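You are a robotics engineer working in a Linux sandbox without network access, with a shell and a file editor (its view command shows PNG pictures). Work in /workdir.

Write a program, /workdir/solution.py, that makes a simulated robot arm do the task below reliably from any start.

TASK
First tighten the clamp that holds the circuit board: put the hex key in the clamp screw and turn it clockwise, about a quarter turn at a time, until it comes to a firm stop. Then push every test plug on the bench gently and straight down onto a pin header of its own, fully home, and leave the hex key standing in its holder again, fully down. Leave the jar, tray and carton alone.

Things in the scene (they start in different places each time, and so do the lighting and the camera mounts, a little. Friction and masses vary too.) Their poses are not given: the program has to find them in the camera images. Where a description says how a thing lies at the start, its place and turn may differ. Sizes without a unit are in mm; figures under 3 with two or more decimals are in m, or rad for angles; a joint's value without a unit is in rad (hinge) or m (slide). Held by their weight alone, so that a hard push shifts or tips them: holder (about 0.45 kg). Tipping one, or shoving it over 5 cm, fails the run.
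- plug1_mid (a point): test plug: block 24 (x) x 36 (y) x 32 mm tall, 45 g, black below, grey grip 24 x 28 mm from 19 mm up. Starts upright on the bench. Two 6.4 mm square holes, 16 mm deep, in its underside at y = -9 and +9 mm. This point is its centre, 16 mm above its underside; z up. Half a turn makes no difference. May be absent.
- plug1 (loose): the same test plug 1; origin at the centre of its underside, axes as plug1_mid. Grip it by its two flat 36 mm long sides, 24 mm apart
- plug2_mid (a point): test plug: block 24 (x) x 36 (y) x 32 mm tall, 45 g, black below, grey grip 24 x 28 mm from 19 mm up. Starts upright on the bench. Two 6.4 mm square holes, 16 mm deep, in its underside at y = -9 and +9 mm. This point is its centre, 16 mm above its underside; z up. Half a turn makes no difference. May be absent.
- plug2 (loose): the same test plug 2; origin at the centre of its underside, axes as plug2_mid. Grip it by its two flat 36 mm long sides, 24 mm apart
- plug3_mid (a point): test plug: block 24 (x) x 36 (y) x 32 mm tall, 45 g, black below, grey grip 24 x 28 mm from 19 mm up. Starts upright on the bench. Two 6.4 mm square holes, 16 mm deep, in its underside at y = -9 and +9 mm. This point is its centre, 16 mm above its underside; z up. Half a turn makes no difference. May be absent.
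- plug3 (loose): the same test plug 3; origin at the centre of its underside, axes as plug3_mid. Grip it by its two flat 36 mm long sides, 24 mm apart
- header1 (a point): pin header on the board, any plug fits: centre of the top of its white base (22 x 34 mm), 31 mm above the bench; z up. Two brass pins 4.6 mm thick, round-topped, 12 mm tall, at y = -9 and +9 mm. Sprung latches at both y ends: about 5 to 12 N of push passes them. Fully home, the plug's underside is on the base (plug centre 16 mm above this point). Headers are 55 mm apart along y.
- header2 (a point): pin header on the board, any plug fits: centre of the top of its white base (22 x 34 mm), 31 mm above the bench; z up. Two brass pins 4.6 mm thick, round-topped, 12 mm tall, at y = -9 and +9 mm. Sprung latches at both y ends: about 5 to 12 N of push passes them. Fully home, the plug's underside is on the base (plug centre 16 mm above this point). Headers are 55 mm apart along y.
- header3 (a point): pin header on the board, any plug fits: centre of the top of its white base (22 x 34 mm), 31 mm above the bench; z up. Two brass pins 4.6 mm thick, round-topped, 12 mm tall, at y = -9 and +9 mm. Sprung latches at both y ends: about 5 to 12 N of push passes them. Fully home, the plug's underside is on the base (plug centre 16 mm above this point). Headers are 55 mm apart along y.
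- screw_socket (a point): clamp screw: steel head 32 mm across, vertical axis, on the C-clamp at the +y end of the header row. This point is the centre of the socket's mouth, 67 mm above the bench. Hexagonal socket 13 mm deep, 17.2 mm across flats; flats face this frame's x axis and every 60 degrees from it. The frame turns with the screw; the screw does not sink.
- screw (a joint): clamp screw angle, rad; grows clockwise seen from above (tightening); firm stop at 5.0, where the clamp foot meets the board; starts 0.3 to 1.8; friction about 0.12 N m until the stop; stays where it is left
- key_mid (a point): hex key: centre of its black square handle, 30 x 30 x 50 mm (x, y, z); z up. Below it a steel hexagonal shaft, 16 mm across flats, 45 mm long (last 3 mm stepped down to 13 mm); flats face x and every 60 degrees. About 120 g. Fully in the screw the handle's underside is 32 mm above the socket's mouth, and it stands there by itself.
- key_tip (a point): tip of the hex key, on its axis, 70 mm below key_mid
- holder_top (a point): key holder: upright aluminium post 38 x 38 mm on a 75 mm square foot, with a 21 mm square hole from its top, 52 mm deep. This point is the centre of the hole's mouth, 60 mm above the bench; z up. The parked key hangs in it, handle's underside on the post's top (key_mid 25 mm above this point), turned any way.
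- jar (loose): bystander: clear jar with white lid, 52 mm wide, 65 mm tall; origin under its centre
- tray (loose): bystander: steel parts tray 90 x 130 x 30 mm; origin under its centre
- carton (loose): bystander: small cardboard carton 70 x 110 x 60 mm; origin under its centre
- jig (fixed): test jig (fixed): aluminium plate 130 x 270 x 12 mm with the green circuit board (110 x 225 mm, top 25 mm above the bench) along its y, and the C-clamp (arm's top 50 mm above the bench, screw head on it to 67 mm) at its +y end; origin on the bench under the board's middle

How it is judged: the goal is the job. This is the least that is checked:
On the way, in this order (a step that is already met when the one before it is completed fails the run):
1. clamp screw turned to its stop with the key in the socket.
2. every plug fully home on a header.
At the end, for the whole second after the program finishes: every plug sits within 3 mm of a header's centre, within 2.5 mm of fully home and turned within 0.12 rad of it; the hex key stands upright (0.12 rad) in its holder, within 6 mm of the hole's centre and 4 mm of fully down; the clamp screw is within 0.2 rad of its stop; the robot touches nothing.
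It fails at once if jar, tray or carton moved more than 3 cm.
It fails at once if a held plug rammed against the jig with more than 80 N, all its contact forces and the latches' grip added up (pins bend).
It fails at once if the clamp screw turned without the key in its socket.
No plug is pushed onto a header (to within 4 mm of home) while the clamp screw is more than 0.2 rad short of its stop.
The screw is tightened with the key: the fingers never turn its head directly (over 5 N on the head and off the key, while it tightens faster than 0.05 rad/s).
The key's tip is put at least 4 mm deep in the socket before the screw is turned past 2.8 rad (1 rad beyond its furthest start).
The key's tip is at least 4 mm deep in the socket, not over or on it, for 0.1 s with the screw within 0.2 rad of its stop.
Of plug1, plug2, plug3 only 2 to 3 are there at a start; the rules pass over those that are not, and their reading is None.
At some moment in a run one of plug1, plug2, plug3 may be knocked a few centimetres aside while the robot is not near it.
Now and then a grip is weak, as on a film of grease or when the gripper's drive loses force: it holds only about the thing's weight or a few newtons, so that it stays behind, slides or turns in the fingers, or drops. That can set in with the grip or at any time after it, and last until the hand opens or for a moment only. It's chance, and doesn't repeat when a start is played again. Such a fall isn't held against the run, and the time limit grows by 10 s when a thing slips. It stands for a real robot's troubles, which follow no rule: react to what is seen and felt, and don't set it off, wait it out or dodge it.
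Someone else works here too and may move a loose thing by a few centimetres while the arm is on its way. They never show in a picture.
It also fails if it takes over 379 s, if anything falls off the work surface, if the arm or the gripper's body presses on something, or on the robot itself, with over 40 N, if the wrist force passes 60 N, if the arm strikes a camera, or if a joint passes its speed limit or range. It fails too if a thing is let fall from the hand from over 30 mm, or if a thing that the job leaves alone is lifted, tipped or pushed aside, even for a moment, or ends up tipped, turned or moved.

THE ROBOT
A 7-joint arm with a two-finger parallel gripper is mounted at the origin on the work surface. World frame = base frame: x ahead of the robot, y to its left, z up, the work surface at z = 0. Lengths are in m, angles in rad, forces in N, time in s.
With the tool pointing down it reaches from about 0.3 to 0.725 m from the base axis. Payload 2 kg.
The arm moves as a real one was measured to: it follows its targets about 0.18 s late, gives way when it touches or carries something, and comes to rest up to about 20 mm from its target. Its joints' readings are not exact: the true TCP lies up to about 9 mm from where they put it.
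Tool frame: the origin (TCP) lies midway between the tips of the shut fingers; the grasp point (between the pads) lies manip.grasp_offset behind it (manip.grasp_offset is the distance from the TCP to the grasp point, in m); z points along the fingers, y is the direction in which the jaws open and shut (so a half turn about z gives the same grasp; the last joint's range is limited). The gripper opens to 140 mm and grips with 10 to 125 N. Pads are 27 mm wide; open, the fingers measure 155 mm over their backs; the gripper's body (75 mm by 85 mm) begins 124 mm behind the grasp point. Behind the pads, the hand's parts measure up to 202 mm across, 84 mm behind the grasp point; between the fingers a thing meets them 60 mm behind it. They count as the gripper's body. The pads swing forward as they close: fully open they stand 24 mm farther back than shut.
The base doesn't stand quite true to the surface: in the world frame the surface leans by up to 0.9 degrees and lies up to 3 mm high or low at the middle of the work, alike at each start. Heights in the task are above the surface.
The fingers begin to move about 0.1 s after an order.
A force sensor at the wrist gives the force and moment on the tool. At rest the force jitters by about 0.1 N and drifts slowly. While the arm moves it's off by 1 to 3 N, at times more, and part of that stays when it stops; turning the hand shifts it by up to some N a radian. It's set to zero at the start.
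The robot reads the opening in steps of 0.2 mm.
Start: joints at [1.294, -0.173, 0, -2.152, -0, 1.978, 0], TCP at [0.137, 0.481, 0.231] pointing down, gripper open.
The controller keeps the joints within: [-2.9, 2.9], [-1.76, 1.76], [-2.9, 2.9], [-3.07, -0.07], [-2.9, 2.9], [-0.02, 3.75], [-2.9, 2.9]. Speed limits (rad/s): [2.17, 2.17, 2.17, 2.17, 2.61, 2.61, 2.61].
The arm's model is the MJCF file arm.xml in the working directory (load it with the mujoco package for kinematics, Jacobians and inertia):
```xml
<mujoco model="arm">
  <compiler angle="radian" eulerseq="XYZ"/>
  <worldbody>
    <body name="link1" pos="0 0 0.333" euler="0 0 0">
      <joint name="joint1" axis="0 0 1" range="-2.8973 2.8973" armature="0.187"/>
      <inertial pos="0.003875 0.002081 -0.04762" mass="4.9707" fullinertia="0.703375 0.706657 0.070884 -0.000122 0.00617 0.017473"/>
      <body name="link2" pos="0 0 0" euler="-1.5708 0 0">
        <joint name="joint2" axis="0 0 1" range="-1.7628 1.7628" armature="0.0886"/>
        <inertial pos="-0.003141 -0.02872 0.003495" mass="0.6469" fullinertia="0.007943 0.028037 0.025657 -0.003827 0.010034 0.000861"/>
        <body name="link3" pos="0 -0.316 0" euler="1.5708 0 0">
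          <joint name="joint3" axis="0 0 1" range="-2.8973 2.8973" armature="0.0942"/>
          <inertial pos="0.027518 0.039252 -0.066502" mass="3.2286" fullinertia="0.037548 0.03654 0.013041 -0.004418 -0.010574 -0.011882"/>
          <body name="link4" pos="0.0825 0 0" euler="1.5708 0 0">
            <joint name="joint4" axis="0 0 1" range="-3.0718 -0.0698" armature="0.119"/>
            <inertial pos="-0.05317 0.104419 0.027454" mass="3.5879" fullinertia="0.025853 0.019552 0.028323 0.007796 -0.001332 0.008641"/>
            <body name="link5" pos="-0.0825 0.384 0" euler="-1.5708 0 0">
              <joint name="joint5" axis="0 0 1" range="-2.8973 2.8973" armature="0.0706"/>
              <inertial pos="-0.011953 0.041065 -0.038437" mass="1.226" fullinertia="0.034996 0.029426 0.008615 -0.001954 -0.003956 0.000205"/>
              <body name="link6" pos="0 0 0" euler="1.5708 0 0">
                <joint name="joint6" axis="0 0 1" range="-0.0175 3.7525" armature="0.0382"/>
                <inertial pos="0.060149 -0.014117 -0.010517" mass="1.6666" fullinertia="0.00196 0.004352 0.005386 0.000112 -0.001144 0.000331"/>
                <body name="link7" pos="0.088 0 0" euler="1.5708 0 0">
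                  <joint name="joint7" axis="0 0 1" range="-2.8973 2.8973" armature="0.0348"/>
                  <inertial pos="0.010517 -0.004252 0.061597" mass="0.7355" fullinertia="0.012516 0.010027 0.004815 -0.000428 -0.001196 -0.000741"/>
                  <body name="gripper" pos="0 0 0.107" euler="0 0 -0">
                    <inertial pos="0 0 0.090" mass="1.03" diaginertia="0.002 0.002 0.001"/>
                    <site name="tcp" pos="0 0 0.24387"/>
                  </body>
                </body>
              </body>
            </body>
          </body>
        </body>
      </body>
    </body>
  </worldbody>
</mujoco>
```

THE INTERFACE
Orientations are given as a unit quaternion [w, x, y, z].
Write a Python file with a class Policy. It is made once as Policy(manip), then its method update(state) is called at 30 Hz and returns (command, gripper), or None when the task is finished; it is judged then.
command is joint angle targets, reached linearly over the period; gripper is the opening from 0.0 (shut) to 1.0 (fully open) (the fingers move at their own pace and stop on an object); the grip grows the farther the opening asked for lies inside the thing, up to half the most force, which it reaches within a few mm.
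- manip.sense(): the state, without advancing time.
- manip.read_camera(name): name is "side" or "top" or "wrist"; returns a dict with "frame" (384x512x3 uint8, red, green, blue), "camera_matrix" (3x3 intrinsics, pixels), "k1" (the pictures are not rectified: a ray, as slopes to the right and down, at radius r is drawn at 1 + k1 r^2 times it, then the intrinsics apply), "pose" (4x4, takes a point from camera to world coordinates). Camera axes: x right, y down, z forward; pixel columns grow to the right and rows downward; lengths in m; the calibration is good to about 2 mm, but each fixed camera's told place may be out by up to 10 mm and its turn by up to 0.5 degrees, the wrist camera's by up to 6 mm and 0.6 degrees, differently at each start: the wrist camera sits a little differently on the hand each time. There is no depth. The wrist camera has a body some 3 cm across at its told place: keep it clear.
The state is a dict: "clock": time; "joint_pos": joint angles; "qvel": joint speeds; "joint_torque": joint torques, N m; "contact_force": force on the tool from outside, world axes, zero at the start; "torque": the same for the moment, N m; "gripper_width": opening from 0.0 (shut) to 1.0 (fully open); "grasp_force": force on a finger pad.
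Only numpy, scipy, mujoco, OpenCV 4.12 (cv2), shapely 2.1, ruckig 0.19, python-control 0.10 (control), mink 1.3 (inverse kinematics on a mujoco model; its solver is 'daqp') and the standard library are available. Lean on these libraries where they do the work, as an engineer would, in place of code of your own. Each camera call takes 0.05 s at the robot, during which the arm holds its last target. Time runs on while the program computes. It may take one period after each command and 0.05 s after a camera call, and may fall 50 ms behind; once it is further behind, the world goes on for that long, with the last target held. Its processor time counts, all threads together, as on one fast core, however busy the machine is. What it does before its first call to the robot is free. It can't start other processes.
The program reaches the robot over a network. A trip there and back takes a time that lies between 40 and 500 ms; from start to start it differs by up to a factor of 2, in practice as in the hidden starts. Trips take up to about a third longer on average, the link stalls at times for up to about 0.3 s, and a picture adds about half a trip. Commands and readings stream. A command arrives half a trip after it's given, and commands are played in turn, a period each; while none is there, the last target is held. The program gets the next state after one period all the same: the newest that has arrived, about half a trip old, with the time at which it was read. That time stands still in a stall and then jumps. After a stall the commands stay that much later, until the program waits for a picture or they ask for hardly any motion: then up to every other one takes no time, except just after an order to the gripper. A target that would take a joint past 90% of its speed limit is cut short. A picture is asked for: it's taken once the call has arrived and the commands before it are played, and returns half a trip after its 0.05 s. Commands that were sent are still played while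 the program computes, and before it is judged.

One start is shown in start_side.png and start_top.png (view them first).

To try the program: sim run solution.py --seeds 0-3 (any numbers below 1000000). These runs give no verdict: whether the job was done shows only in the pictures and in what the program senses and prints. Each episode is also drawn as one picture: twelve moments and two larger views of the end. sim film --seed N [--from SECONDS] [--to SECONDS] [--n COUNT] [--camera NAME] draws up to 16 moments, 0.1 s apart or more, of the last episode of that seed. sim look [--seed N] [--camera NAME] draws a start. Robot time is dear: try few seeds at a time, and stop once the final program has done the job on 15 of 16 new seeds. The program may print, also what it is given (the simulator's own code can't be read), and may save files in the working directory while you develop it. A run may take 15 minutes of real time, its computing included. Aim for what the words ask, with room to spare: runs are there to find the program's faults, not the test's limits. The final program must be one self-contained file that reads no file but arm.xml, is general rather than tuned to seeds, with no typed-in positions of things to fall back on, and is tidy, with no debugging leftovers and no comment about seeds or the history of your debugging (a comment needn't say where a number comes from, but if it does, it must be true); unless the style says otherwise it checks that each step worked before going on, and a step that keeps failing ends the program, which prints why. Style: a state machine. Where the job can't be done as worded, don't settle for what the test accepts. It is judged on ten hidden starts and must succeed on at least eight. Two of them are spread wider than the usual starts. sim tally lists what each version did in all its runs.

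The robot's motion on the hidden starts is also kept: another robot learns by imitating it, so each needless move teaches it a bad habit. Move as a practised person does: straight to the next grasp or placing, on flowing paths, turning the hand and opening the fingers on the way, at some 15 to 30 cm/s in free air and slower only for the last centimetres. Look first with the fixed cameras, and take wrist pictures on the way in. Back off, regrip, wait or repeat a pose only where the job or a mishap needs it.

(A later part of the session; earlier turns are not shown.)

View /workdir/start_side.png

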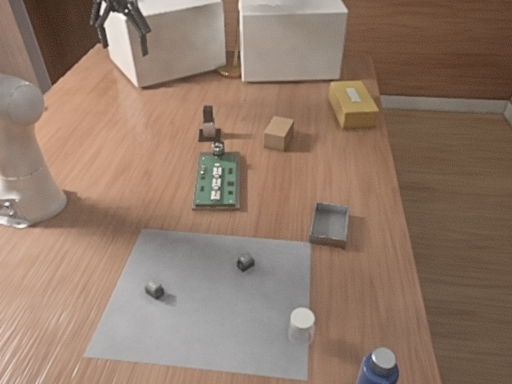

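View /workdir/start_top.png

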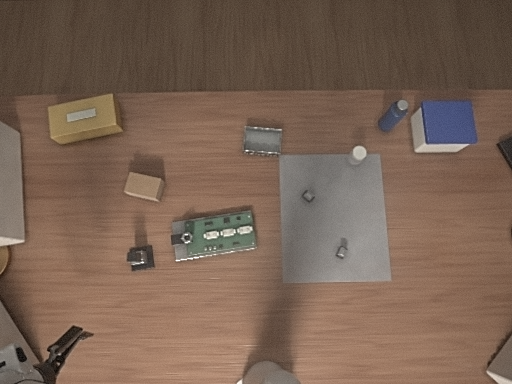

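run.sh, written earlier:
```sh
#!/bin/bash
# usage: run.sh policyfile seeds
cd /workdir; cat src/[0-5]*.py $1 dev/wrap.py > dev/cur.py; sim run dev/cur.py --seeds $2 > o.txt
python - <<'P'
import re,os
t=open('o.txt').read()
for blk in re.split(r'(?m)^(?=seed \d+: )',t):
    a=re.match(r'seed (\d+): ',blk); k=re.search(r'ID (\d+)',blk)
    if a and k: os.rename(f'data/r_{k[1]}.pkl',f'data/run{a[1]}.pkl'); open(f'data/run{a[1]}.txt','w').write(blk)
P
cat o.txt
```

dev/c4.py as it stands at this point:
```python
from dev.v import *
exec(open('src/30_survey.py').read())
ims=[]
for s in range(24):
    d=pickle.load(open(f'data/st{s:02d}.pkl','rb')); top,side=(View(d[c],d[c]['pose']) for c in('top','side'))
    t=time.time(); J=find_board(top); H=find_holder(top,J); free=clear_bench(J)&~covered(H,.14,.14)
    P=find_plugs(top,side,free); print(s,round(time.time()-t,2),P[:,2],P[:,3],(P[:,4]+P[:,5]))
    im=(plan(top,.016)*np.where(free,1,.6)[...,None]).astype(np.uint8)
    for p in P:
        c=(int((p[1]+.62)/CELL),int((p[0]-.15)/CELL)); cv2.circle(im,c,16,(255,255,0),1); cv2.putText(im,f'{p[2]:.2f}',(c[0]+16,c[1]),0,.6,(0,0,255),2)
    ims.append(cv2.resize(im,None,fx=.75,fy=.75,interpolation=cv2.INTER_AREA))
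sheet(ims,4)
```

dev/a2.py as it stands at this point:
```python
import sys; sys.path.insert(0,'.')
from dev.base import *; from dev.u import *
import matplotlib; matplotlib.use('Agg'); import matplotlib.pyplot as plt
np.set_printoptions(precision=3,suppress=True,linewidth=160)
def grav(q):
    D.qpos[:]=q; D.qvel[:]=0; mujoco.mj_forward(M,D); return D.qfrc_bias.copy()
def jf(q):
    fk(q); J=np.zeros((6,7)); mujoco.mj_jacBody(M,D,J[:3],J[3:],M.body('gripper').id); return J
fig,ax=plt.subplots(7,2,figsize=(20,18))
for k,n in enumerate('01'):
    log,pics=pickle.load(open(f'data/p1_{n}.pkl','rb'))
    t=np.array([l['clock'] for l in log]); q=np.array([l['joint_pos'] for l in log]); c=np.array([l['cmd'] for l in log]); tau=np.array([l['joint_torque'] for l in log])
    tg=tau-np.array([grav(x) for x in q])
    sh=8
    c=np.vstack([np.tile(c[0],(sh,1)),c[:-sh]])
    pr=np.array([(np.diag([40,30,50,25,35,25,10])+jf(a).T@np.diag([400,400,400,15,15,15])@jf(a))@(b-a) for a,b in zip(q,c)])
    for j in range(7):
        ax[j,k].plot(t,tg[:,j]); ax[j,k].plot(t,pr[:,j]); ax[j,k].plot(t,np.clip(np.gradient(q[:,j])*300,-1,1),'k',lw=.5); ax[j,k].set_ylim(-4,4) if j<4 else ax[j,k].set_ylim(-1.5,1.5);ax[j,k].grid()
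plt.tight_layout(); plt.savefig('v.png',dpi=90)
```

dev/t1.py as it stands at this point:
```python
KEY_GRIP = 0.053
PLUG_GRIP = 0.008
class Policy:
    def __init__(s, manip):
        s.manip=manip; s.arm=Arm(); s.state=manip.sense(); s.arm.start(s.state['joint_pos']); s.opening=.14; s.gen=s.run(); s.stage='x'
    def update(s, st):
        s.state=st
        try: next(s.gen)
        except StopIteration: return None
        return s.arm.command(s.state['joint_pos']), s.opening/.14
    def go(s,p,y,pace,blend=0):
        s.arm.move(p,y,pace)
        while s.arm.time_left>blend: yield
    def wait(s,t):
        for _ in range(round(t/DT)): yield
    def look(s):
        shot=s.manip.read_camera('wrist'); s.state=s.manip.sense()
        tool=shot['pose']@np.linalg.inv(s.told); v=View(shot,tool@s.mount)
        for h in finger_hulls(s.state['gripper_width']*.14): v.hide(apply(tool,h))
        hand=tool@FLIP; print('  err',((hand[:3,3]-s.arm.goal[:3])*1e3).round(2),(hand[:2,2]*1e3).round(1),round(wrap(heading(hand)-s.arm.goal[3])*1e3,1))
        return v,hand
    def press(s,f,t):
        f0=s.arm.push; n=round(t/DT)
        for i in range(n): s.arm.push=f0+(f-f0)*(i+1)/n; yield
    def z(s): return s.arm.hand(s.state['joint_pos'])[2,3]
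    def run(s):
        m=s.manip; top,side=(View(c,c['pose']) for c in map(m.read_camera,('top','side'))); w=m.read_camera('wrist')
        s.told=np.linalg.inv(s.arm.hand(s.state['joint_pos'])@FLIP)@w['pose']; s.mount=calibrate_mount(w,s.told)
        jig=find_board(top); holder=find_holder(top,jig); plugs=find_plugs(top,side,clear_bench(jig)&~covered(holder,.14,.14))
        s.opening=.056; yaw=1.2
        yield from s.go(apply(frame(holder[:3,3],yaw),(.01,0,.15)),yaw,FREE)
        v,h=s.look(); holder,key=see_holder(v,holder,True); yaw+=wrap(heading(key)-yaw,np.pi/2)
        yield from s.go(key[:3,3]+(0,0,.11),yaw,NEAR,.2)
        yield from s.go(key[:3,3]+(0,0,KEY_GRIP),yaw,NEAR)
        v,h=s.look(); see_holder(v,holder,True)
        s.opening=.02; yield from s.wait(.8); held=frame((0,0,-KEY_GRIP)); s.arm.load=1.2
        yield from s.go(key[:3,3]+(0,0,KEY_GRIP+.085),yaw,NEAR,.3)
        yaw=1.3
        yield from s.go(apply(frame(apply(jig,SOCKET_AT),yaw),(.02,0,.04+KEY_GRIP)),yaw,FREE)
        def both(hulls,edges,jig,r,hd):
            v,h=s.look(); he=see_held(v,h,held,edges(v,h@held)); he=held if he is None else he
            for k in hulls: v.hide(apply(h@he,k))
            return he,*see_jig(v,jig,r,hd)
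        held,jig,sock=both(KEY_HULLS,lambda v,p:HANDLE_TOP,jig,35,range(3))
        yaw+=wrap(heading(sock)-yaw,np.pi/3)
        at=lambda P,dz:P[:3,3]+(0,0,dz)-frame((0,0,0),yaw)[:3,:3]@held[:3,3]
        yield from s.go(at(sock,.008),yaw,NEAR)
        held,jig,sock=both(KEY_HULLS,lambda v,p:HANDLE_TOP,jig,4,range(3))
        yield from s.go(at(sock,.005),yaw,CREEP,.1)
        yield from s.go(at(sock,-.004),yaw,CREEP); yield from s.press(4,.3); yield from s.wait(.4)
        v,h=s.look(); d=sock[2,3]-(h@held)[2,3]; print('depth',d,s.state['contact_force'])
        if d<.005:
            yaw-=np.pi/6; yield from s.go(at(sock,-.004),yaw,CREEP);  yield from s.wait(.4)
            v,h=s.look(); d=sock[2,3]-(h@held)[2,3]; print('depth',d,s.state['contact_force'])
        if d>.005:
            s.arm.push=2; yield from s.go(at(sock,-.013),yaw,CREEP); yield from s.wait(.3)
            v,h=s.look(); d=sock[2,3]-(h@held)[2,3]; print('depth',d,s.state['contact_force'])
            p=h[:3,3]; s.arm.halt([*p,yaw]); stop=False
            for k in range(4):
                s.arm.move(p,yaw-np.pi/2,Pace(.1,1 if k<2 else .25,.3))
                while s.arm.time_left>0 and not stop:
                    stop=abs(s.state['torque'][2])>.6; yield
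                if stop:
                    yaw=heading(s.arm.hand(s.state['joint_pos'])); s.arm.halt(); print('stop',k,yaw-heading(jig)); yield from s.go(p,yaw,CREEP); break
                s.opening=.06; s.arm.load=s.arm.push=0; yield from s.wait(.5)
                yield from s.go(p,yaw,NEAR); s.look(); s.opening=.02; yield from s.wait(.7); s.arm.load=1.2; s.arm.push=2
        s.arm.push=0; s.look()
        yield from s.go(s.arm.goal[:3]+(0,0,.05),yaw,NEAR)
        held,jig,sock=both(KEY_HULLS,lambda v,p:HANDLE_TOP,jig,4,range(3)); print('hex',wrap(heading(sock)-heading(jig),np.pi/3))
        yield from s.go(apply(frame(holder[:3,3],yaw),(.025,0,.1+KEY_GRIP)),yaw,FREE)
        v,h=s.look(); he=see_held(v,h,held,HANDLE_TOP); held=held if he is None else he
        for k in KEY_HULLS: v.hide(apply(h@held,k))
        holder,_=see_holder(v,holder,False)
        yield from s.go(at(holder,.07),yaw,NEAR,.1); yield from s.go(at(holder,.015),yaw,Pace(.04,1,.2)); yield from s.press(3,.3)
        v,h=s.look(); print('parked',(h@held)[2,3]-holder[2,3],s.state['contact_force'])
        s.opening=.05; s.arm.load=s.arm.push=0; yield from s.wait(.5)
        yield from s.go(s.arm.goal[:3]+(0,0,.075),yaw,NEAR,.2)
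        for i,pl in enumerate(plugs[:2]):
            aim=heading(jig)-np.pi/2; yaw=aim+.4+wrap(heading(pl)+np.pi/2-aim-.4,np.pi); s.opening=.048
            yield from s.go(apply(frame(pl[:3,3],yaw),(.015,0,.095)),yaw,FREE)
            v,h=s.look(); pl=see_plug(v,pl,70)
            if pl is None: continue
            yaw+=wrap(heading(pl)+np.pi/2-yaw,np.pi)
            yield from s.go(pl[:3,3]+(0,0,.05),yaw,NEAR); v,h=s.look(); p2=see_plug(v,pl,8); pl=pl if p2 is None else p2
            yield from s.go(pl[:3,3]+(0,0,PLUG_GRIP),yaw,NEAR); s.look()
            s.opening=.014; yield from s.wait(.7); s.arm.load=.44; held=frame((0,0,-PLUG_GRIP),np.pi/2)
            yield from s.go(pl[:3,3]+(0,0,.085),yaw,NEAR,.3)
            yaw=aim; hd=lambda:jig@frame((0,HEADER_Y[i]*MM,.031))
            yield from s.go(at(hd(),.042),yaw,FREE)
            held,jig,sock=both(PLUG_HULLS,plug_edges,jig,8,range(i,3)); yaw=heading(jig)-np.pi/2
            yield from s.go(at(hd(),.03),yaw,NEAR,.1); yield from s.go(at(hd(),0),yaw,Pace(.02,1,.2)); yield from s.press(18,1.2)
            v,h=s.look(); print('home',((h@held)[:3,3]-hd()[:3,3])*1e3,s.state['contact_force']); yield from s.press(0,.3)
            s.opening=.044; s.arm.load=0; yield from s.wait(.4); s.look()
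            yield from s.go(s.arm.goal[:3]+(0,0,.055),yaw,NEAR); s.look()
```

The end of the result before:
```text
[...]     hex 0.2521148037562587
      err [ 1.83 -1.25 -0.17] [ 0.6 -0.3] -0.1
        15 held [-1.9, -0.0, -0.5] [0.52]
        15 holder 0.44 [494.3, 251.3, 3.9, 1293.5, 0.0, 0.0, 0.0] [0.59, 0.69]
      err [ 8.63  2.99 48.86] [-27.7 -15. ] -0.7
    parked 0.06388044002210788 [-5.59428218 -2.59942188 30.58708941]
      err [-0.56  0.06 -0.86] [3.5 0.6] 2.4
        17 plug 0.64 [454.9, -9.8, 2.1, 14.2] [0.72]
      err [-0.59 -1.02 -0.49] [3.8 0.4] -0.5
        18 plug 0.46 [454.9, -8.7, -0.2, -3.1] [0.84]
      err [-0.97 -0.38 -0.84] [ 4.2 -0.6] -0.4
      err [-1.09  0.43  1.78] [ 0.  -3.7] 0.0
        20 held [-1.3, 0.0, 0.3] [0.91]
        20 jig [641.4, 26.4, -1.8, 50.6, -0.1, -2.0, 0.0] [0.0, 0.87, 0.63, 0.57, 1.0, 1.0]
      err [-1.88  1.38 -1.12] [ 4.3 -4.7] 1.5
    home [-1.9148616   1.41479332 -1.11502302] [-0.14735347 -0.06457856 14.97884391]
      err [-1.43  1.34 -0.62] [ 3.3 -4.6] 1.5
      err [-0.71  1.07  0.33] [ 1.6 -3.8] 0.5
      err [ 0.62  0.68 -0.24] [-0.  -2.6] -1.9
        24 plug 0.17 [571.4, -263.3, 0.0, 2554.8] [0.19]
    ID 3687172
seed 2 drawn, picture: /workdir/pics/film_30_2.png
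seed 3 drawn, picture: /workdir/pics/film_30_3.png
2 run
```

```bash
cd /workdir; cat > dev/pv.py <<'E'
import sys,pickle,cv2,numpy as np
# pv.py seed first last [overlay] : crops round the fingers
R=pickle.load(open(f'data/run{sys.argv[1]}.pkl','rb')); ids=eval(sys.argv[2]); ov=len(sys.argv)<4 or sys.argv[3]!='0'; h=int(sys.argv[4]) if len(sys.argv)>4 else 65
ims=[]; k=490/(2*h)
for i in ids:
    if i>=len(R['pics']): continue
    lo=np.array([282-h,205-h]); A=np.array([[k,0,-k*lo[0]],[0,k,-k*lo[1]]]); im=cv2.warpAffine(R['pics'][i]['frame'],A,(490,490),flags=cv2.INTER_CUBIC)
    for j,n,px,vis in R['notes']:
        if j==i and ov:
            for p,o in zip(px,vis):
                if o: cv2.circle(im,tuple(np.int32((p-lo)*k*8)),7,(255,255,0),-1,cv2.LINE_AA,3)
    cv2.putText(im,f"{i} t={R['pics'][i]['st']['clock']:.1f}",(5,20),0,.7,(0,0,255),2); ims.append(im)
n=min(4,len(ims)); ims+=[ims[0]*0]*(-len(ims)%n)
cv2.imwrite('v.png',np.vstack([np.hstack(ims[i:i+n]) for i in range(0,len(ims),n)])[...,::-1])
E
cat > dev/pl.py <<'E'
import sys; sys.path.insert(0,'.')
from dev.base import *
import matplotlib; matplotlib.use('Agg'); import matplotlib.pyplot as plt
R=pickle.load(open(f'data/run{sys.argv[1]}.pkl','rb')); t0,t1=map(float,sys.argv[2:4]); L=[l for l in R['log'] if t0<=l['clock']<=t1]
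g=lambda k:np.array([l[k] for l in L]); t=g('clock'); T=np.array([fk(q) for q in g('joint_pos')]); P=T[:,:3,3]; path=g('path')
fig,ax=plt.subplots(6,1,figsize=(18,13),sharex=True)
ax[0].plot(t,P[:,2]*1e3,t,path[:,2]*1e3)
if len(sys.argv)>4: ax[1].plot(t,(P[:,:2]-path[-1,:2])*1e3); ax[1].set_prop_cycle(None); ax[1].plot(t,(path[:,:2]-path[-1,:2])*1e3,'--'); ax[1].set_ylim(-6,6)
else: ax[1].plot(t,(P-path[:,:3])[:,:2]*1e3); ax[1].set_ylim(-6,6)
ax[2].plot(t,g('contact_force')); ax[2].plot(t,g('push'),'k--'); ax[3].plot(t,g('torque')[:,2]); ax[4].plot(t,np.unwrap(np.arctan2(T[:,1,0],T[:,0,0])),t,path[:,3]); ax[5].plot(t,g('gripper_width')*140,t,g('g')*140,t,g('grasp_force')); ax[5].set_ylim(0,80)
for a in ax:
    a.grid()
    for p in R['pics']:
        if t0<p['st']['clock']<t1: a.axvline(p['st']['clock'],c='r',lw=.4)
plt.tight_layout(); plt.savefig('v0.png',dpi=90)
E
python dev/pv.py 2 '[3,4,5,6,8,9,14,15,17,18,19,20,21,22,23,28]'; python dev/pl.py 2 0 90
```

View /workdir/v.png

View /workdir/v0.png

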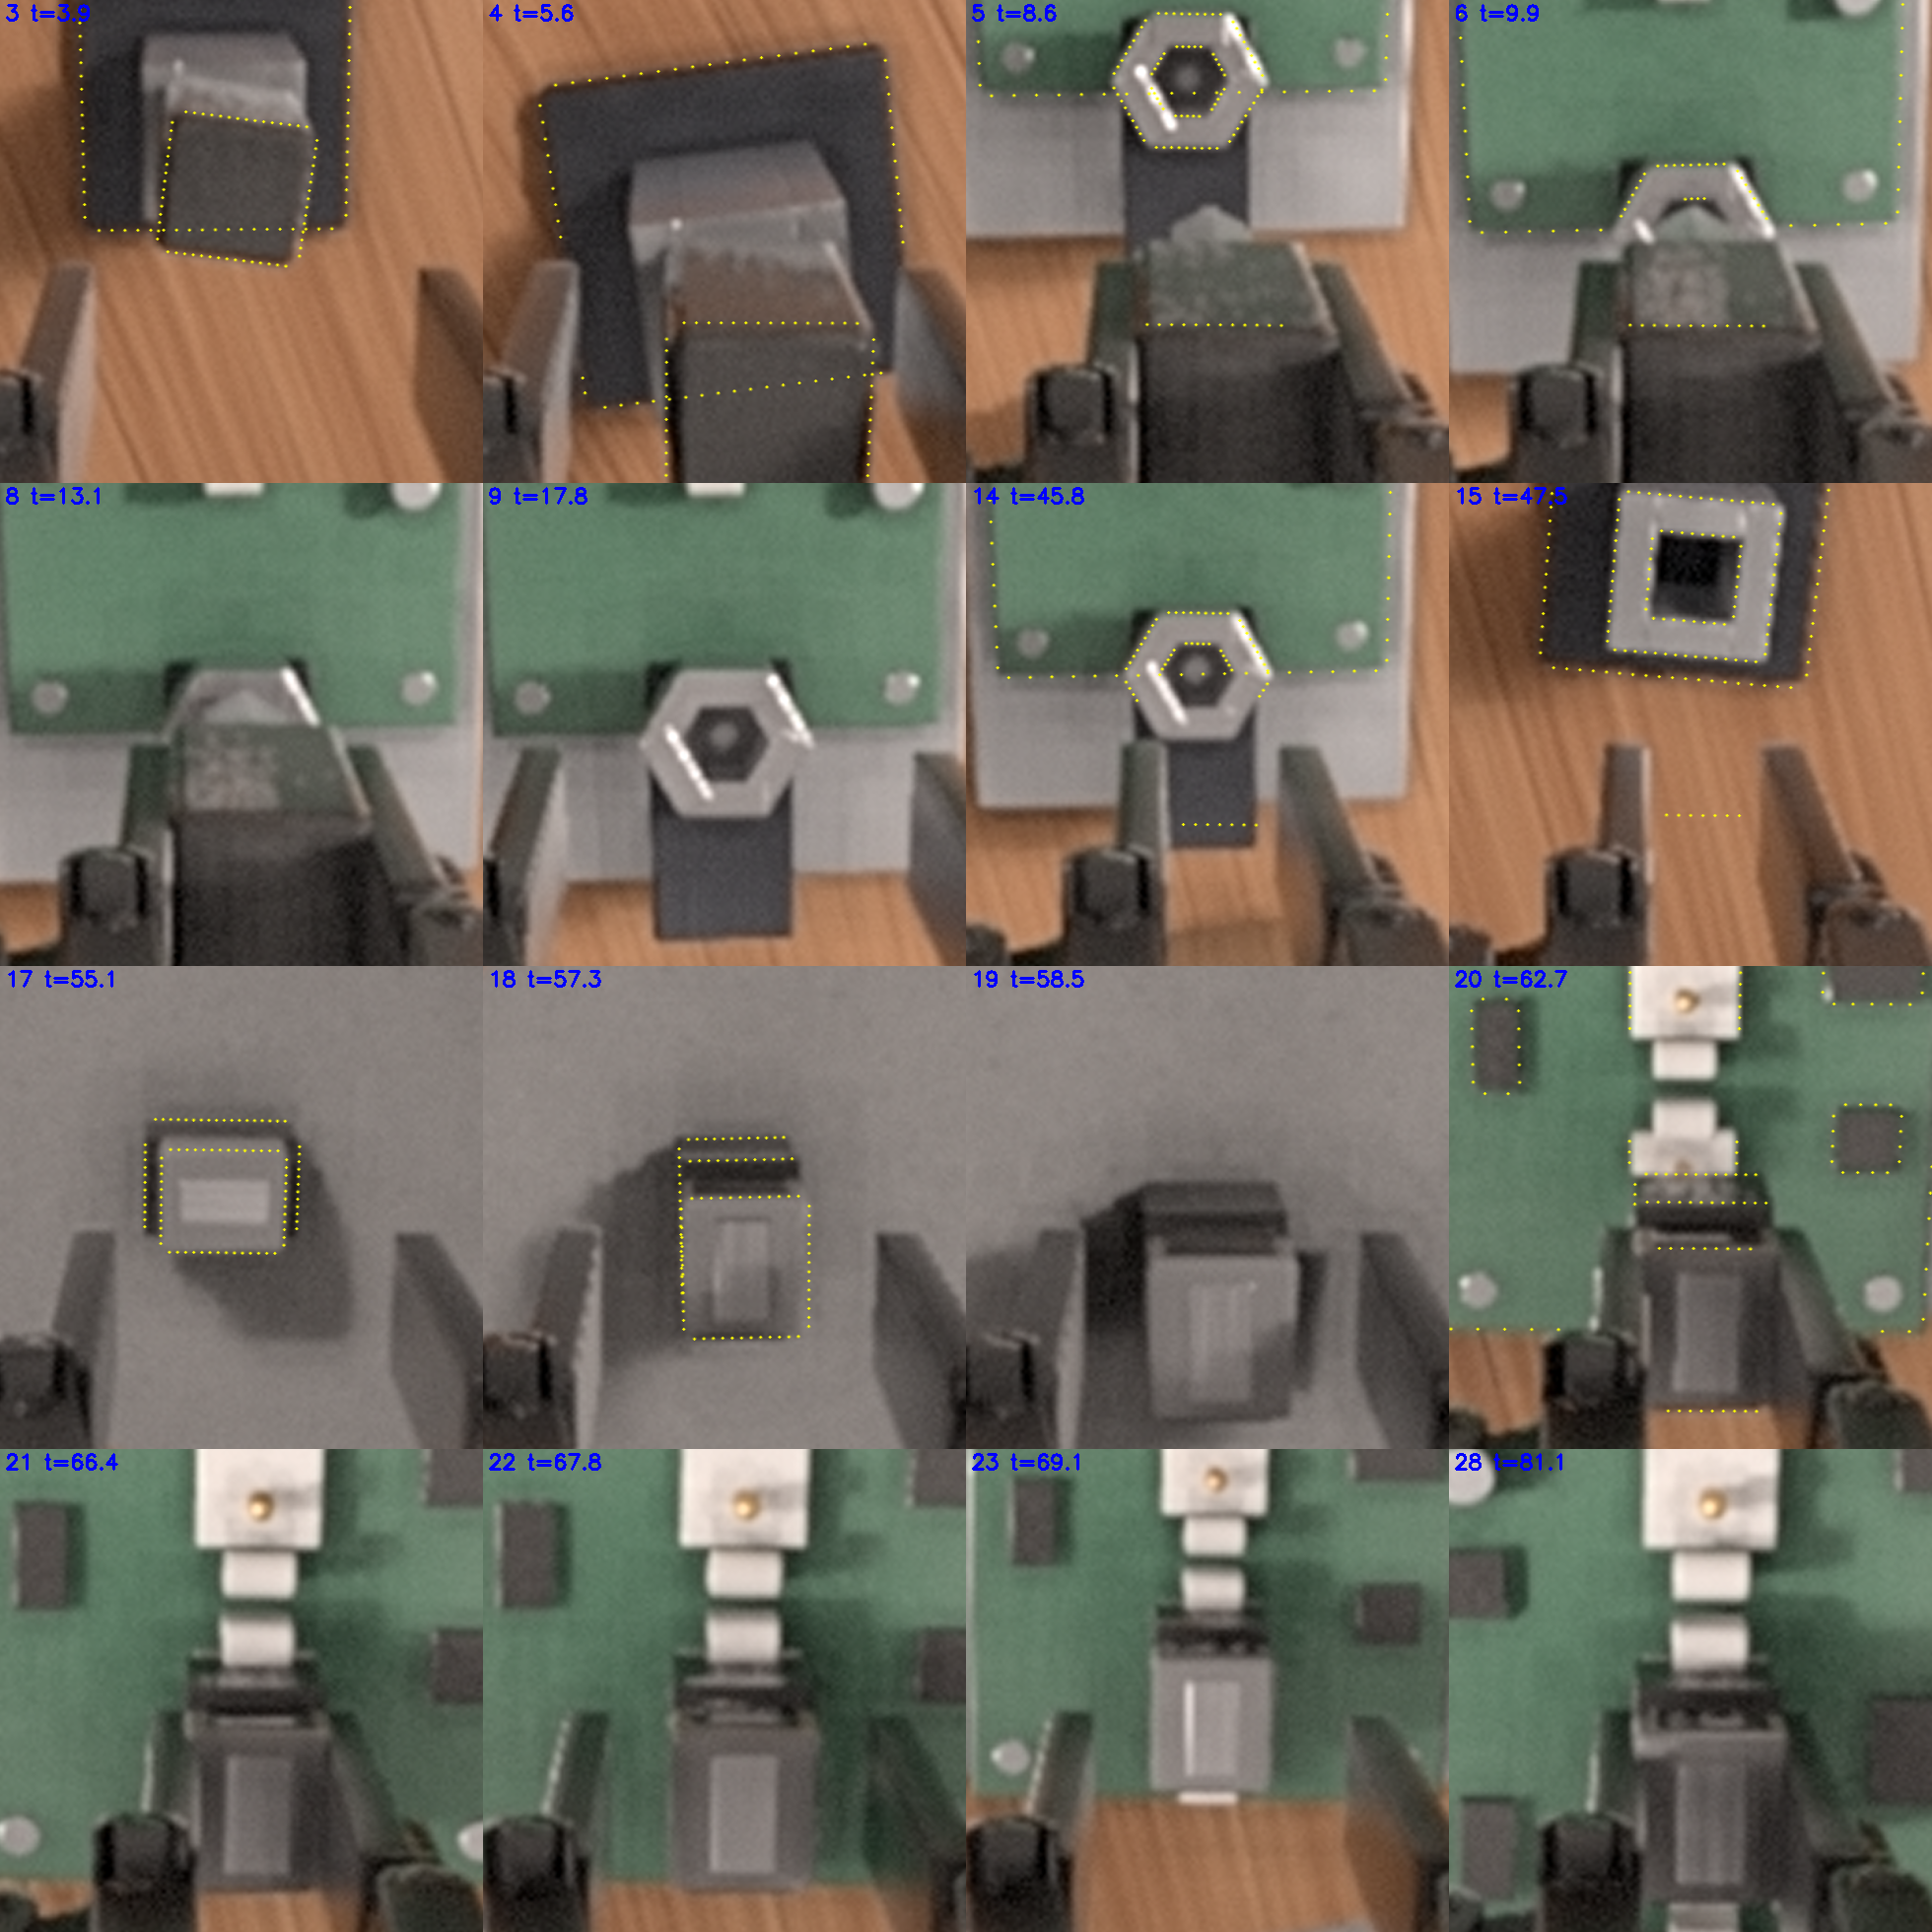

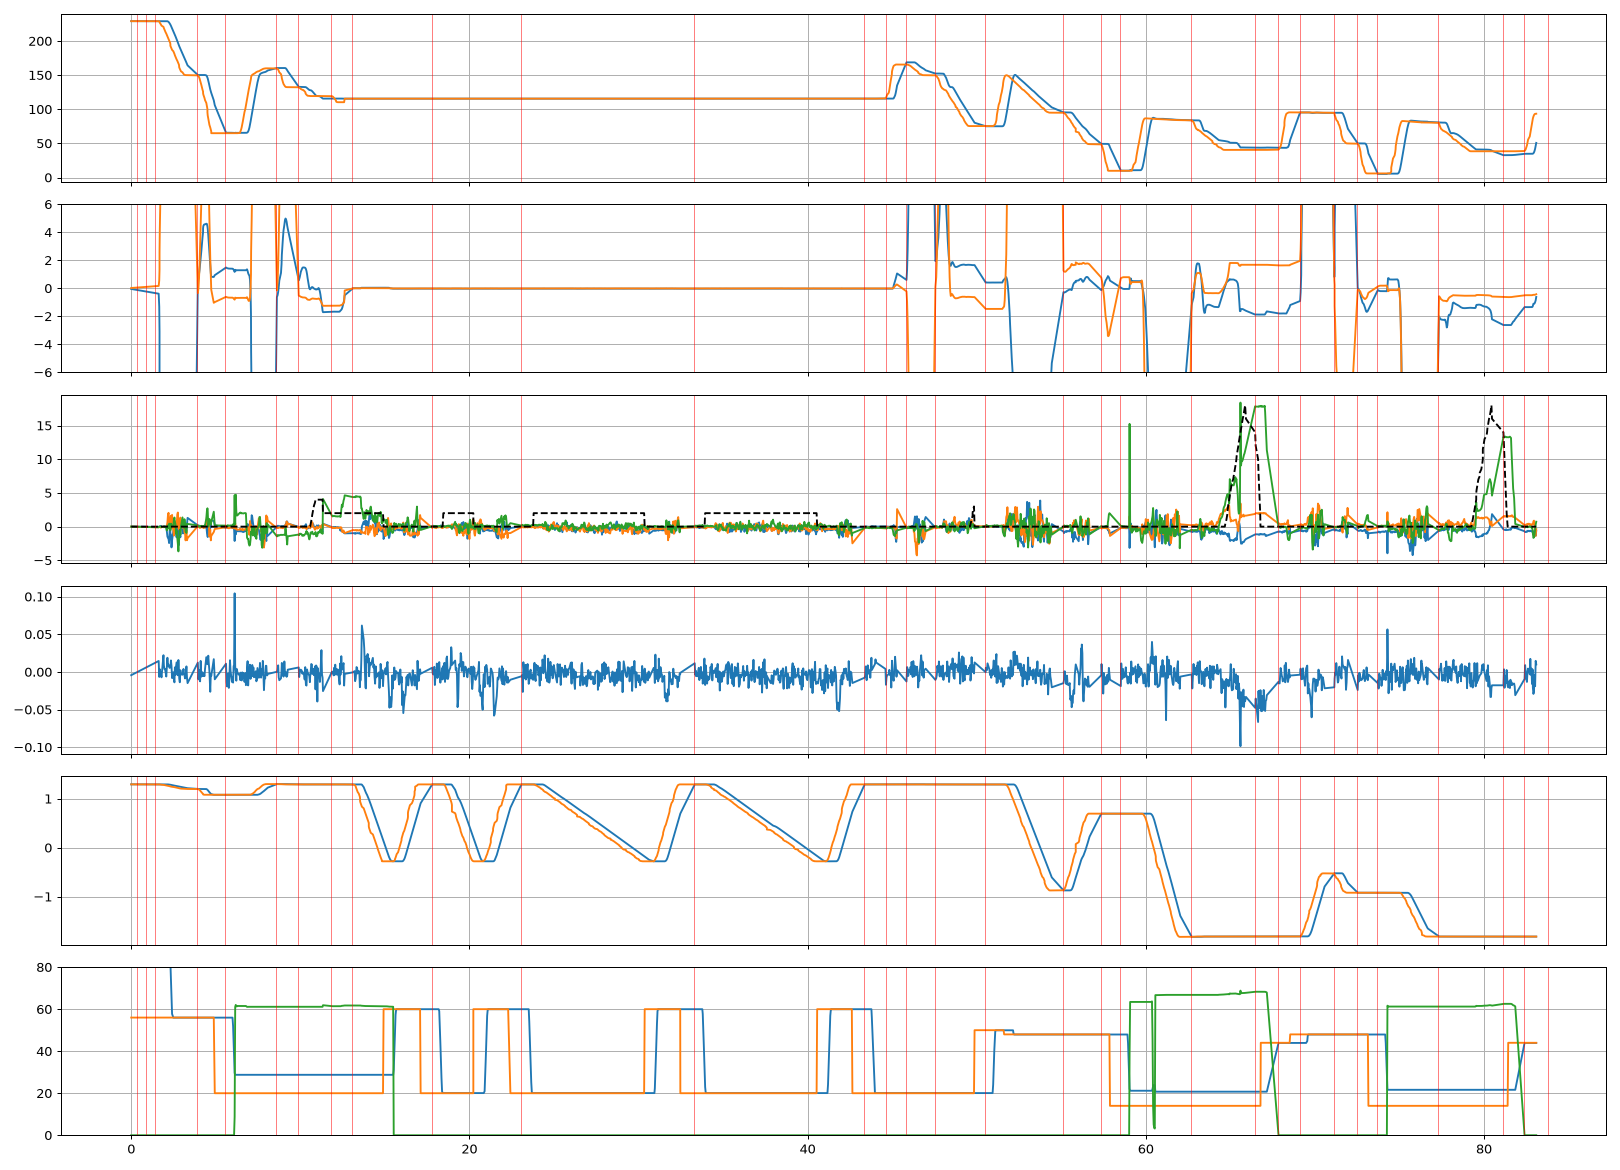

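```bash
cd /workdir; cat >> dev/v.py <<'E'
NOTES=[]
def note(name,view,parts,place,fit): NOTES.append((name,view,parts,place,fit))
exec(open('src/30_survey.py').read()); exec(open('src/40_wrist.py').read())
FLIP=np.diag([1.,-1,-1,1])
def load(s):
    R=pickle.load(open(f'data/run{s}.pkl','rb')); vs=wviews(R['pics']); ids=[i for i,p in enumerate(R['pics']) if p['name']=='wrist']; return R,dict(zip(ids,vs))
E
cat > dev/ba.py <<'E'
from dev.v import *
from scipy.optimize import least_squares
sets=[]
for n,x0 in zip('01',[(.644,.037,-.293),(.63,.043,.268)]):
    vs=wviews(pickle.load(open(f'data/p1_{n}.pkl','rb'))[1]); sets.append((vs[0],[(v,range(3),None) for v in vs[5:9]],x0))
R,V=load(2); sets.append((V[2],[(V[i],range(3),k) for i,k in((5,1),(6,1),(9,0),(14,0))]+[(V[i],[1,2],2) for i in(20,21,23)]+[(V[i],[2],2) for i in(27,28,30)],(.602,.092,-.25)))
R,V=load(3); sets.append((V[2],[(V[i],range(3),1) for i in(5,6,8,9,14)]+[(V[i],[1,2],2) for i in(20,21,23)],(.644,.029,.045)))
obs=[]
for k,(v0,vs,x0) in enumerate(sets):
    X=np.linalg.inv(v0.tool)@v0.pose
    px,n=v0.draw([OPEN_PADS],[v0.tool]); off,st=v0.find_edges(px,n,OPEN_PADS.look,2); ok=(abs(off)<1)&(st>6)
    pad=(OPEN_PADS.points[ok],(px+off[:,None]*n)[ok],n[ok]); L=[]
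    for v,hd,held in vs:
        h=v.tool@FLIP
        for hull,z in ([(q,-.052) for q in KEY_HULLS] if held==1 else [(block(40,28,0,33),-.008)] if held==2 else []): v.hide(apply(h@frame((0,0,z)),hull))
        see_jig(v,frame((*x0[:2],0),x0[2]),8,hd); _,_,parts,place,fit=NOTES[-1]; poses=place(fit.x)
        px,n=v.draw(parts,poses); look=np.concatenate([e.look for e in parts]); off,st=v.find_edges(px,n,look,2); ok=v.visible(px)&(abs(off)<1.3)&(st>6)
        P=np.vstack([apply(np.linalg.inv(poses[1])@p,e.points) for e,p in zip(parts,poses)]); kind=np.concatenate([np.full(len(e.look),min(i,3)) for i,e in enumerate(parts)]); kind[(kind==0)&(look==DARK)]=4
        L.append((v,P[ok],(px+off[:,None]*n)[ok],n[ok],kind[ok]))
    obs.append((X,pad,L,x0))
K=v.matrix; k1=v.k1
def pr(T,P,c):
    l=(P-T[:3,3])@T[:3,:3]; s=l[:,:2]/l[:,2:]; s=s*(1+(k1+c[3])*(s*s).sum(1,keepdims=True)); return s*K[0,0]*(1+c[0])+K[:2,2]+c[1:3]*360
def res(x,sc,sj,parts=False):
    c=x[:4]; bias=x[4:9]; r=[c/sc,bias/1]; o=[]
    for k,(X,pad,L,x0) in enumerate(obs):
        y=x[9+19*k:28+19*k]; Y=X@frame(y[6:9],0,y[9:12]); J=frame(np.array([*x0[:2],0])+y[:3],x0[2]+y[3],(y[4],y[5],0))
        r+=[y[6:9]/.003,y[9:12]/.005,y[12:]/sj,((pr(Y,pad[0],c)-pad[1])*pad[2]).sum(1)/.4]
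        for v,P,px,n,kind in L:
            q=v.st['joint_pos']; T=fk(q+y[12:])@np.linalg.inv(fk(q))@v.tool
            e=((pr(T@Y,apply(J,P),c)-px)*n).sum(1)+bias[kind]; r.append(e/.4); o.append(e)
    return o if parts else np.concatenate(r)
for sc,sj in ((1e-5,1e-5),(1e-5,.004),(.02,1e-5),(.02,.004)):
    s=least_squares(res,np.zeros(9+19*len(obs)),args=(sc,sj),x_scale='jac',loss='soft_l1'); x=s.x
    print('cost',round(s.cost),'intr',x[:4]*1e3,'bias',x[4:9]); print(x[9:].reshape(-1,19)*1e3); print(np.array([e.std() for e in res(x,sc,sj,True)]))
E
time python -m dev.ba
```

```text
cost 4401 intr [0. 0. 0. 0.] bias [ 0.11 -0.17 -0.11  0.04 -0.08]
[[ -1.89   0.1   -0.19 -15.7  -22.11  -5.58   0.9    2.06   0.25  12.04   0.65  13.69   0.    -0.     0.     0.     0.    -0.     0.  ]
 [ -1.95  -0.77   0.93 -17.18 -33.33   5.25   2.4    1.8    0.38  10.83  -5.8   14.53   0.    -0.     0.     0.     0.     0.     0.  ]
 [ -1.45  -0.44  -0.27 -11.67 -14.4    0.94   4.29   0.49   0.12   5.19 -14.16  13.75   0.     0.    -0.    -0.     0.01  -0.     0.  ]
 [ -1.53  -1.18   1.54  -6.    -5.97  -0.68   0.22   0.93   0.4    6.9    2.51   8.5   -0.    -0.     0.     0.     0.    -0.     0.  ]]
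[0.62 0.6  0.54 0.58 0.58 0.42 0.45 0.56 0.71 0.55 1.11 1.12 0.58 1.1  0.67 0.53 1.81 0.59 0.61 0.44 0.64 0.63 0.93 0.68 1.66 0.72]
cost 1562 intr [ 0.  0. -0.  0.] bias [ 0.1  -0.3  -0.12  0.03 -0.12]
[[ -9.93  11.04  -5.6    4.9    1.09  10.03  -1.35   1.16  -0.07   5.75   5.6   -1.75   0.     0.61   4.33 -13.01  25.37  -0.09 -13.35]
 [ -4.34   7.76   1.58  -0.53  -8.44   5.69  -0.01   0.2   -0.06   0.93  -0.09  -0.18   0.    -3.46   1.45  -0.62  23.42  -9.18 -11.69]
 [-19.19  25.68 -10.03  31.05  17.65  30.17   1.37   0.4   -0.34   2.45  -6.11   0.68  -0.    14.71  31.12  -2.42  24.45 -14.94 -13.83]
 [-10.96  18.09  -1.7   21.28  11.7    6.32  -0.46   1.16  -0.25   6.32   1.81  -0.89  -0.     0.31  16.72  -2.46  24.32 -16.43 -15.57]]
[0.43 0.43 0.41 0.35 0.3  0.28 0.36 0.3  0.37 0.38 0.38 0.42 0.39 0.4  0.41 0.51 0.48 0.51 0.3  0.35 0.38 0.39 0.38 0.39 0.46 0.34]
cost 3888 intr [64.73 -3.83 23.64 16.33] bias [-0.06 -0.49 -0.11  0.03 -0.15]
[[ -1.96   0.16  -5.54  -9.85 -16.32   0.34   1.11   4.78 -14.17   0.73  -5.41   9.2   -0.    -0.     0.     0.     0.     0.     0.  ]
 [ -1.52  -0.25  -4.38 -13.07 -22.14  13.6    2.9    3.43 -13.67  -5.84 -11.77  12.95   0.    -0.     0.     0.     0.     0.     0.  ]
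 [ -1.33  -0.21  -5.31 -10.22  -8.81  -0.86   3.72   4.06 -14.14  -1.74 -14.86  12.33   0.     0.    -0.    -0.     0.01  -0.     0.  ]
 [ -1.36  -0.84  -4.83  -5.63   5.12  -3.95   0.14   4.55 -13.74   0.49  -0.98   7.69  -0.    -0.     0.    -0.     0.    -0.     0.  ]]
[0.51 0.56 0.49 0.45 0.55 0.4  0.4  0.36 0.62 0.54 1.09 1.19 0.59 1.11 0.66 0.55 1.86 0.58 0.4  0.41 0.7  0.68 1.   0.58 1.18 0.63]
cost 1542 intr [ 6.47  3.19 -3.48  8.05] bias [ 0.08 -0.26 -0.13  0.03 -0.13]
[[ -9.19   8.39  -6.83   0.65  -1.13  11.6   -0.99   1.34  -1.81  10.17   7.08  -1.41  -0.     2.66   1.02 -10.89  24.69  -0.14 -12.23]
 [ -3.81   5.36   1.09  -3.57  -5.54   6.91   0.03   0.18  -1.72   4.27   2.7   -0.31   0.    -3.07  -1.9    0.57  22.39  -9.97  -9.92]
 [-17.7   19.27 -10.62  20.52  15.16  30.33   1.25   0.48  -1.99   6.24  -2.58   0.32  -0.    16.86  21.44  -0.51  23.83 -15.35 -11.52]
 [-10.56  14.11  -2.04  14.38  10.86   6.8   -0.41   1.31  -1.91  10.47   4.55  -0.98   0.     1.15  11.23  -1.66  23.8  -16.48 -13.24]]
[0.43 0.43 0.4  0.34 0.32 0.29 0.37 0.29 0.37 0.38 0.38 0.42 0.38 0.39 0.4  0.5  0.48 0.51 0.29 0.35 0.38 0.38 0.39 0.38 0.46 0.34]

real	0m23.530s
user	1m6.862s
sys	0m0.319s
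```

```bash
cd /workdir; python - <<'E'
s=open('dev/ba.py').read(); s=s[:s.index('def res(')]
open('dev/ba.py','w').write(s+'''
from dev.base import jac
def res(x,sc,sl,parts=False):
    c=x[:4]; bias=x[4:9]; dq=x[9:16]; pl=x[16:19]; bl=x[19:26]; r=[c/sc,bias/1,dq/.015,(pl-[0,-.0021,.0122])/[.003,sl,sl],bl/1e-6]; o=[]
    B=frame((.5,0,pl[0]),0,(pl[1],pl[2],0))@frame((-.5,0,0))
    for k,(X,pad,L,x0) in enumerate(obs):
        y=x[26+9*k:35+9*k]; Y=X@frame(y[3:6],0,y[6:9]); J=B@frame((x0[0]+y[0],x0[1]+y[1],0),x0[2]+y[2])
        r+=[y[3:6]/.003,y[6:9]/.005,((pr(Y,pad[0],c)-pad[1])*pad[2]).sum(1)/.4]
        for v,P,px,n,kind in L:
            q=v.st['joint_pos']; T=fk(q+dq)@np.linalg.inv(fk(q))@v.tool
            e=((pr(T@Y,apply(J,P),c)-px)*n).sum(1)+bias[kind]; r.append(e/.4); o.append(e)
    return o if parts else np.concatenate(r)
for sc,sl in ((1e-5,1e-5),(1e-5,.02),(.02,.02)):
    s=least_squares(res,np.zeros(26+9*len(obs)),args=(sc,sl),x_scale='jac',loss='soft_l1'); x=s.x
    print('cost',round(s.cost),'intr',x[:4]*1e3,'bias',x[4:9],'dq',x[9:16]*1e3,'plane',x[16:19]*1e3); print(x[26:].reshape(-1,9)*1e3); print(np.array([e.std() for e in res(x,sc,sl,True)]))
''')
E
time python -m dev.ba
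```

```text
cost 1701 intr [ 0.  0. -0.  0.] bias [ 0.15 -0.47 -0.14  0.03 -0.11] dq [212.4    5.79  13.56   4.41  22.77 -16.2  -14.61] plane [-0.66 -2.1  12.2 ]
[[-34.42 149.66 230.17  -1.65   0.82   0.04   4.02   6.52  -3.28]
 [-34.43 145.74 227.3   -0.32  -0.13   0.14  -0.43   1.3   -0.28]
 [-46.02 136.67 226.88   1.54   0.92  -0.79   5.51  -6.75   1.39]
 [-32.31 148.16 231.31  -0.45   1.34  -0.2    7.61   2.03  -0.22]]
[0.46 0.47 0.43 0.35 0.33 0.32 0.38 0.32 0.38 0.37 0.43 0.46 0.35 0.46 0.4  0.57 0.61 0.52 0.29 0.36 0.42 0.42 0.4  0.4  0.54 0.35]
cost 1656 intr [ 0.  0. -0.  0.] bias [ 0.08 -0.4  -0.13  0.02 -0.14] dq [ -0.22  20.92  21.83  11.63  23.56 -17.85 -17.28] plane [-6.39  8.72 22.91]
[[-10.97  23.12  29.27  -2.01   1.02   0.09   5.02   7.9   -4.01]
 [-10.14  22.06  26.47  -0.71   0.11   0.12   0.65   2.76  -1.07]
 [-12.72  19.89  24.53   1.61   0.83  -0.92   4.61  -7.07   1.39]
 [-10.65  21.39  28.27  -0.39   1.15  -0.07   6.63   1.8   -0.11]]
[0.47 0.47 0.43 0.34 0.35 0.35 0.38 0.3  0.37 0.38 0.4  0.44 0.35 0.43 0.4  0.54 0.59 0.51 0.29 0.36 0.41 0.41 0.39 0.41 0.52 0.36]
cost 1629 intr [ 5.55  3.77 -1.67  9.63] bias [ 0.06 -0.43 -0.15  0.03 -0.14] dq [ -0.18  30.04  16.06  17.6   23.07 -19.35 -15.83] plane [-9.29  7.4  28.55]
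[[-10.84  18.83  22.69  -1.85   1.21  -1.63   7.45  10.79  -3.65]
 [ -9.82  17.95  20.56  -0.54   0.09  -1.39   2.18   5.56  -1.08]
 [-12.18  16.04  19.12   1.5    0.88  -2.15   6.59  -3.09   0.77]
 [-10.64  17.24  21.66  -0.27   1.24  -1.45   8.82   4.93   0.28]]
[0.46 0.46 0.42 0.35 0.36 0.34 0.38 0.3  0.37 0.39 0.41 0.43 0.35 0.43 0.39 0.53 0.54 0.5  0.29 0.36 0.41 0.41 0.39 0.4  0.51 0.36]

real	0m27.088s
user	1m30.978s
sys	0m0.263s
```

```bash
cd /workdir; python - <<'E'
s=open('dev/t1.py').read(); s=s[:s.index('        s.opening=.056; yaw=1.2')]
open('dev/t2.py','w').write(s+'''
        s.opening=.056; s.stage='holder'
        for yaw,d in ((1.2,(.02,0,.15)),(0,(.05,0,.2)),(-1.2,(.03,.02,.135))):
            yield from s.go(apply(frame(holder[:3,3],yaw),d),yaw,FREE); yield from s.wait(.2); s.look()
        s.stage='jig'
        for yaw,y,x,z in [(-1.57,.1,.0,.19),(-1.57,-.08,0,.09),(-1.57,.02,0,.09),(-1.57,-.08,.03,.16),(-.7,0,.02,.13),(0,0,.06,.09),(0,.06,.04,.18),(0,-.07,.03,.12),(.8,.05,0,.12),(1.57,.12,0,.16),(1.57,.1,0,.115),(1.57,0,0,.09),(1.57,.05,-.05,.19),(2.4,0,-.05,.12),(1.57,.1,.02,.13)]:
            yaw+=heading(jig)*(abs(yaw)<2); yield from s.go(apply(jig,(x,y,z)),yaw,FREE); yield from s.wait(.2); s.look()
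        s.opening=0
        pts=[(.66,.15),(.66,-.05),(.58,-.34),(.32,-.36),(.35,-.12),(.32,.15),(.3,.42)] if jig[0,3]<.55 else [(.64,-.17),(.58,-.34),(.32,-.36),(.33,-.12),(.42,.1),(.55,.42)]
        for p in pts:
            s.stage='move'; yield from s.go((*s.arm.goal[:2],.13),s.arm.goal[3],FREE,.1); yield from s.go((*p,.13),0,FREE,.1); yield from s.go((*p,.015),0,FREE,.1)
            s.stage='touch'; yield from s.go((*p,-.012),0,Pace(.015,1,.2)); yield from s.wait(.7); print('touch',s.arm.hand(s.state['joint_pos'])[:3,3]*1e3,s.state['contact_force']); s.stage='touched'; yield
        yield from s.go((*s.arm.goal[:2],.05),0,FREE)
''')
E
dev/run.sh dev/t2.py 5,22 | cut -c1-150
```

```text
seed 5: ran (66.84 s, 0.23 s of it while the program computed)
  peaks (forces smoothed over 0.04 s; joint_speed as a share of its limit): {'wrist_N': 22.84, 'joint_speed': 0.56}; upsets: ['plug3 knocked at 54.7 s
  printed:
      err [ 0.75 -0.22 -0.08] [-0.3 -0.3] -0.8
      err [ 0.26 -1.09 -0.47] [1.3 1. ] -0.1
      err [ 0.14 -1.63 -0.56] [2.8 2.2] -1.9
      err [-2.18 -0.71  0.3 ] [3.9 1.2] 0.2
      err [-0.43 -0.1  -0.43] [2.9 0.1] -0.5
      err [-1.61 -1.07 -0.08] [3.8 0.8] -0.2
      err [-1.6   1.39 -1.15] [4.3 0.2] 0.6
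      err [-0.86 -1.22  0.46] [1.1 0.3] -1.2
      err [-1.06 -0.3   1.08] [0.4 0.2] -0.4
      err [-0.69 -0.45  0.13] [1.  0.4] 0.1
      err [ 0.47 -0.16  0.27] [-0.5  0.1] -0.4
      err [-0.26 -0.67  0.42] [-0.2  0.1] -0.6
      err [-0.67 -0.86  0.22] [0.5 0.3] -1.0
      err [ 0.05 -1.07  0.28] [-1.4 -0.4] -0.5
      err [0.18 1.28 0.33] [-0.4 -0.1] 0.2
      err [ 0.89 -1.76 -3.39] [2.9 0.7] -0.7
      err [-0.54 -0.26 -0.01] [1.7 0.3] -0.3
      err [-1.02 -0.95  0.53] [0.9 0.2] 0.4
    touch [ 6.39810512e+02 -1.69504648e+02 -6.12842533e-01] [-1.15251709 -0.43859734  6.91792813]
    touch [ 5.79821562e+02 -3.39262084e+02  4.67273134e-01] [-1.29710404  0.31580191  7.49125305]
    touch [ 320.07823272 -359.33094328    3.3687316 ] [-2.88213561  2.58286386 13.52858463]
    touch [ 330.02221806 -120.33260608    2.7659316 ] [-6.90977102  0.54629953 20.06546439]
    touch [420.19199799  99.37365471   1.2086607 ] [-4.31849249 -1.8142004  15.22130483]
    touch [ 5.50158494e+02  4.18527802e+02 -5.15418259e-01] [-1.08920183 -1.34285348  6.87320159]
    ID 3539285
seed 22: ran (72.71 s, 0.3 s of it while the program computed)
  peaks (forces smoothed over 0.04 s; joint_speed as a share of its limit): {'wrist_N': 23.03, 'joint_speed': 0.6}
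  printed:
      err [-0.1  -1.09  0.6 ] [0. 0.] -0.4
      err [-0.19 -1.67  0.05] [1.  0.7] 0.4
      err [-0.18 -1.71 -0.3 ] [2.7 1.8] -0.3
      err [-0.76 -1.38 -0.98] [5.1 2.7] -0.5
      err [-0.26 -0.4  -1.08] [3.7 0.5] -0.7
      err [-0.27 -1.59 -0.89] [4.5 1.6] -0.8
      err [-0.95 -0.05 -0.9 ] [4.2 0.6] 0.0
      err [ 0.05 -0.8  -0.44] [1.5 0.4] -1.2
      err [ 0.27 -0.58  0.19] [-0.4 -0.1] -0.8
      err [ 0.48 -1.65 -1.31] [2.4 1. ] -0.9
      err [0.75 1.29 0.38] [-1.  -0.2] 0.4
      err [ 0.53 -0.71 -0.06] [0.2 0.1] -1.0
      err [ 0.35 -0.87 -0.3 ] [0.8 0.5] -1.4
      err [ 1.06 -0.83 -1.12] [0.5 0.3] -1.0
      err [ 0.42 -0.31 -0.1 ] [0.3 0.1] -0.7
      err [ 0.49 -0.73 -0.17] [1.4 0.6] -0.4
      err [ 0.05 -0.33  0.12] [1.5 0.5] -0.3
      err [-0.01 -1.23  0.06] [1.  0.5] -0.3
    touch [659.7945496  149.40531001  -1.41428812] [-1.74471578 -0.2491753   6.54802349]
    touch [659.77952866 -50.0973478   -1.08127213] [-1.83164663e+00 -3.98252308e-03  6.77107841e+00]
    touch [ 5.79808735e+02 -3.39279551e+02  4.69201431e-01] [-1.85421354  0.9064758   7.58646072]
    touch [ 320.08136635 -359.28596625    3.34416966] [-3.5885347   3.23541148 14.67299046]
    touch [ 350.0404892  -120.26071002    2.51212233] [-6.52429821  1.2227642  18.56408644]
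    touch [320.27689989 149.27534111   2.38400486] [-6.93498026 -2.14928877 20.09178814]
    touch [300.67486231 418.50410264   2.14517618] [-2.92553111 -2.18067887 12.06522283]
    ID 3447527
seed 5 drawn, picture: /workdir/pics/film_32_5.png
seed 22 drawn, picture: /workdir/pics/film_32_22.png
2 run
```

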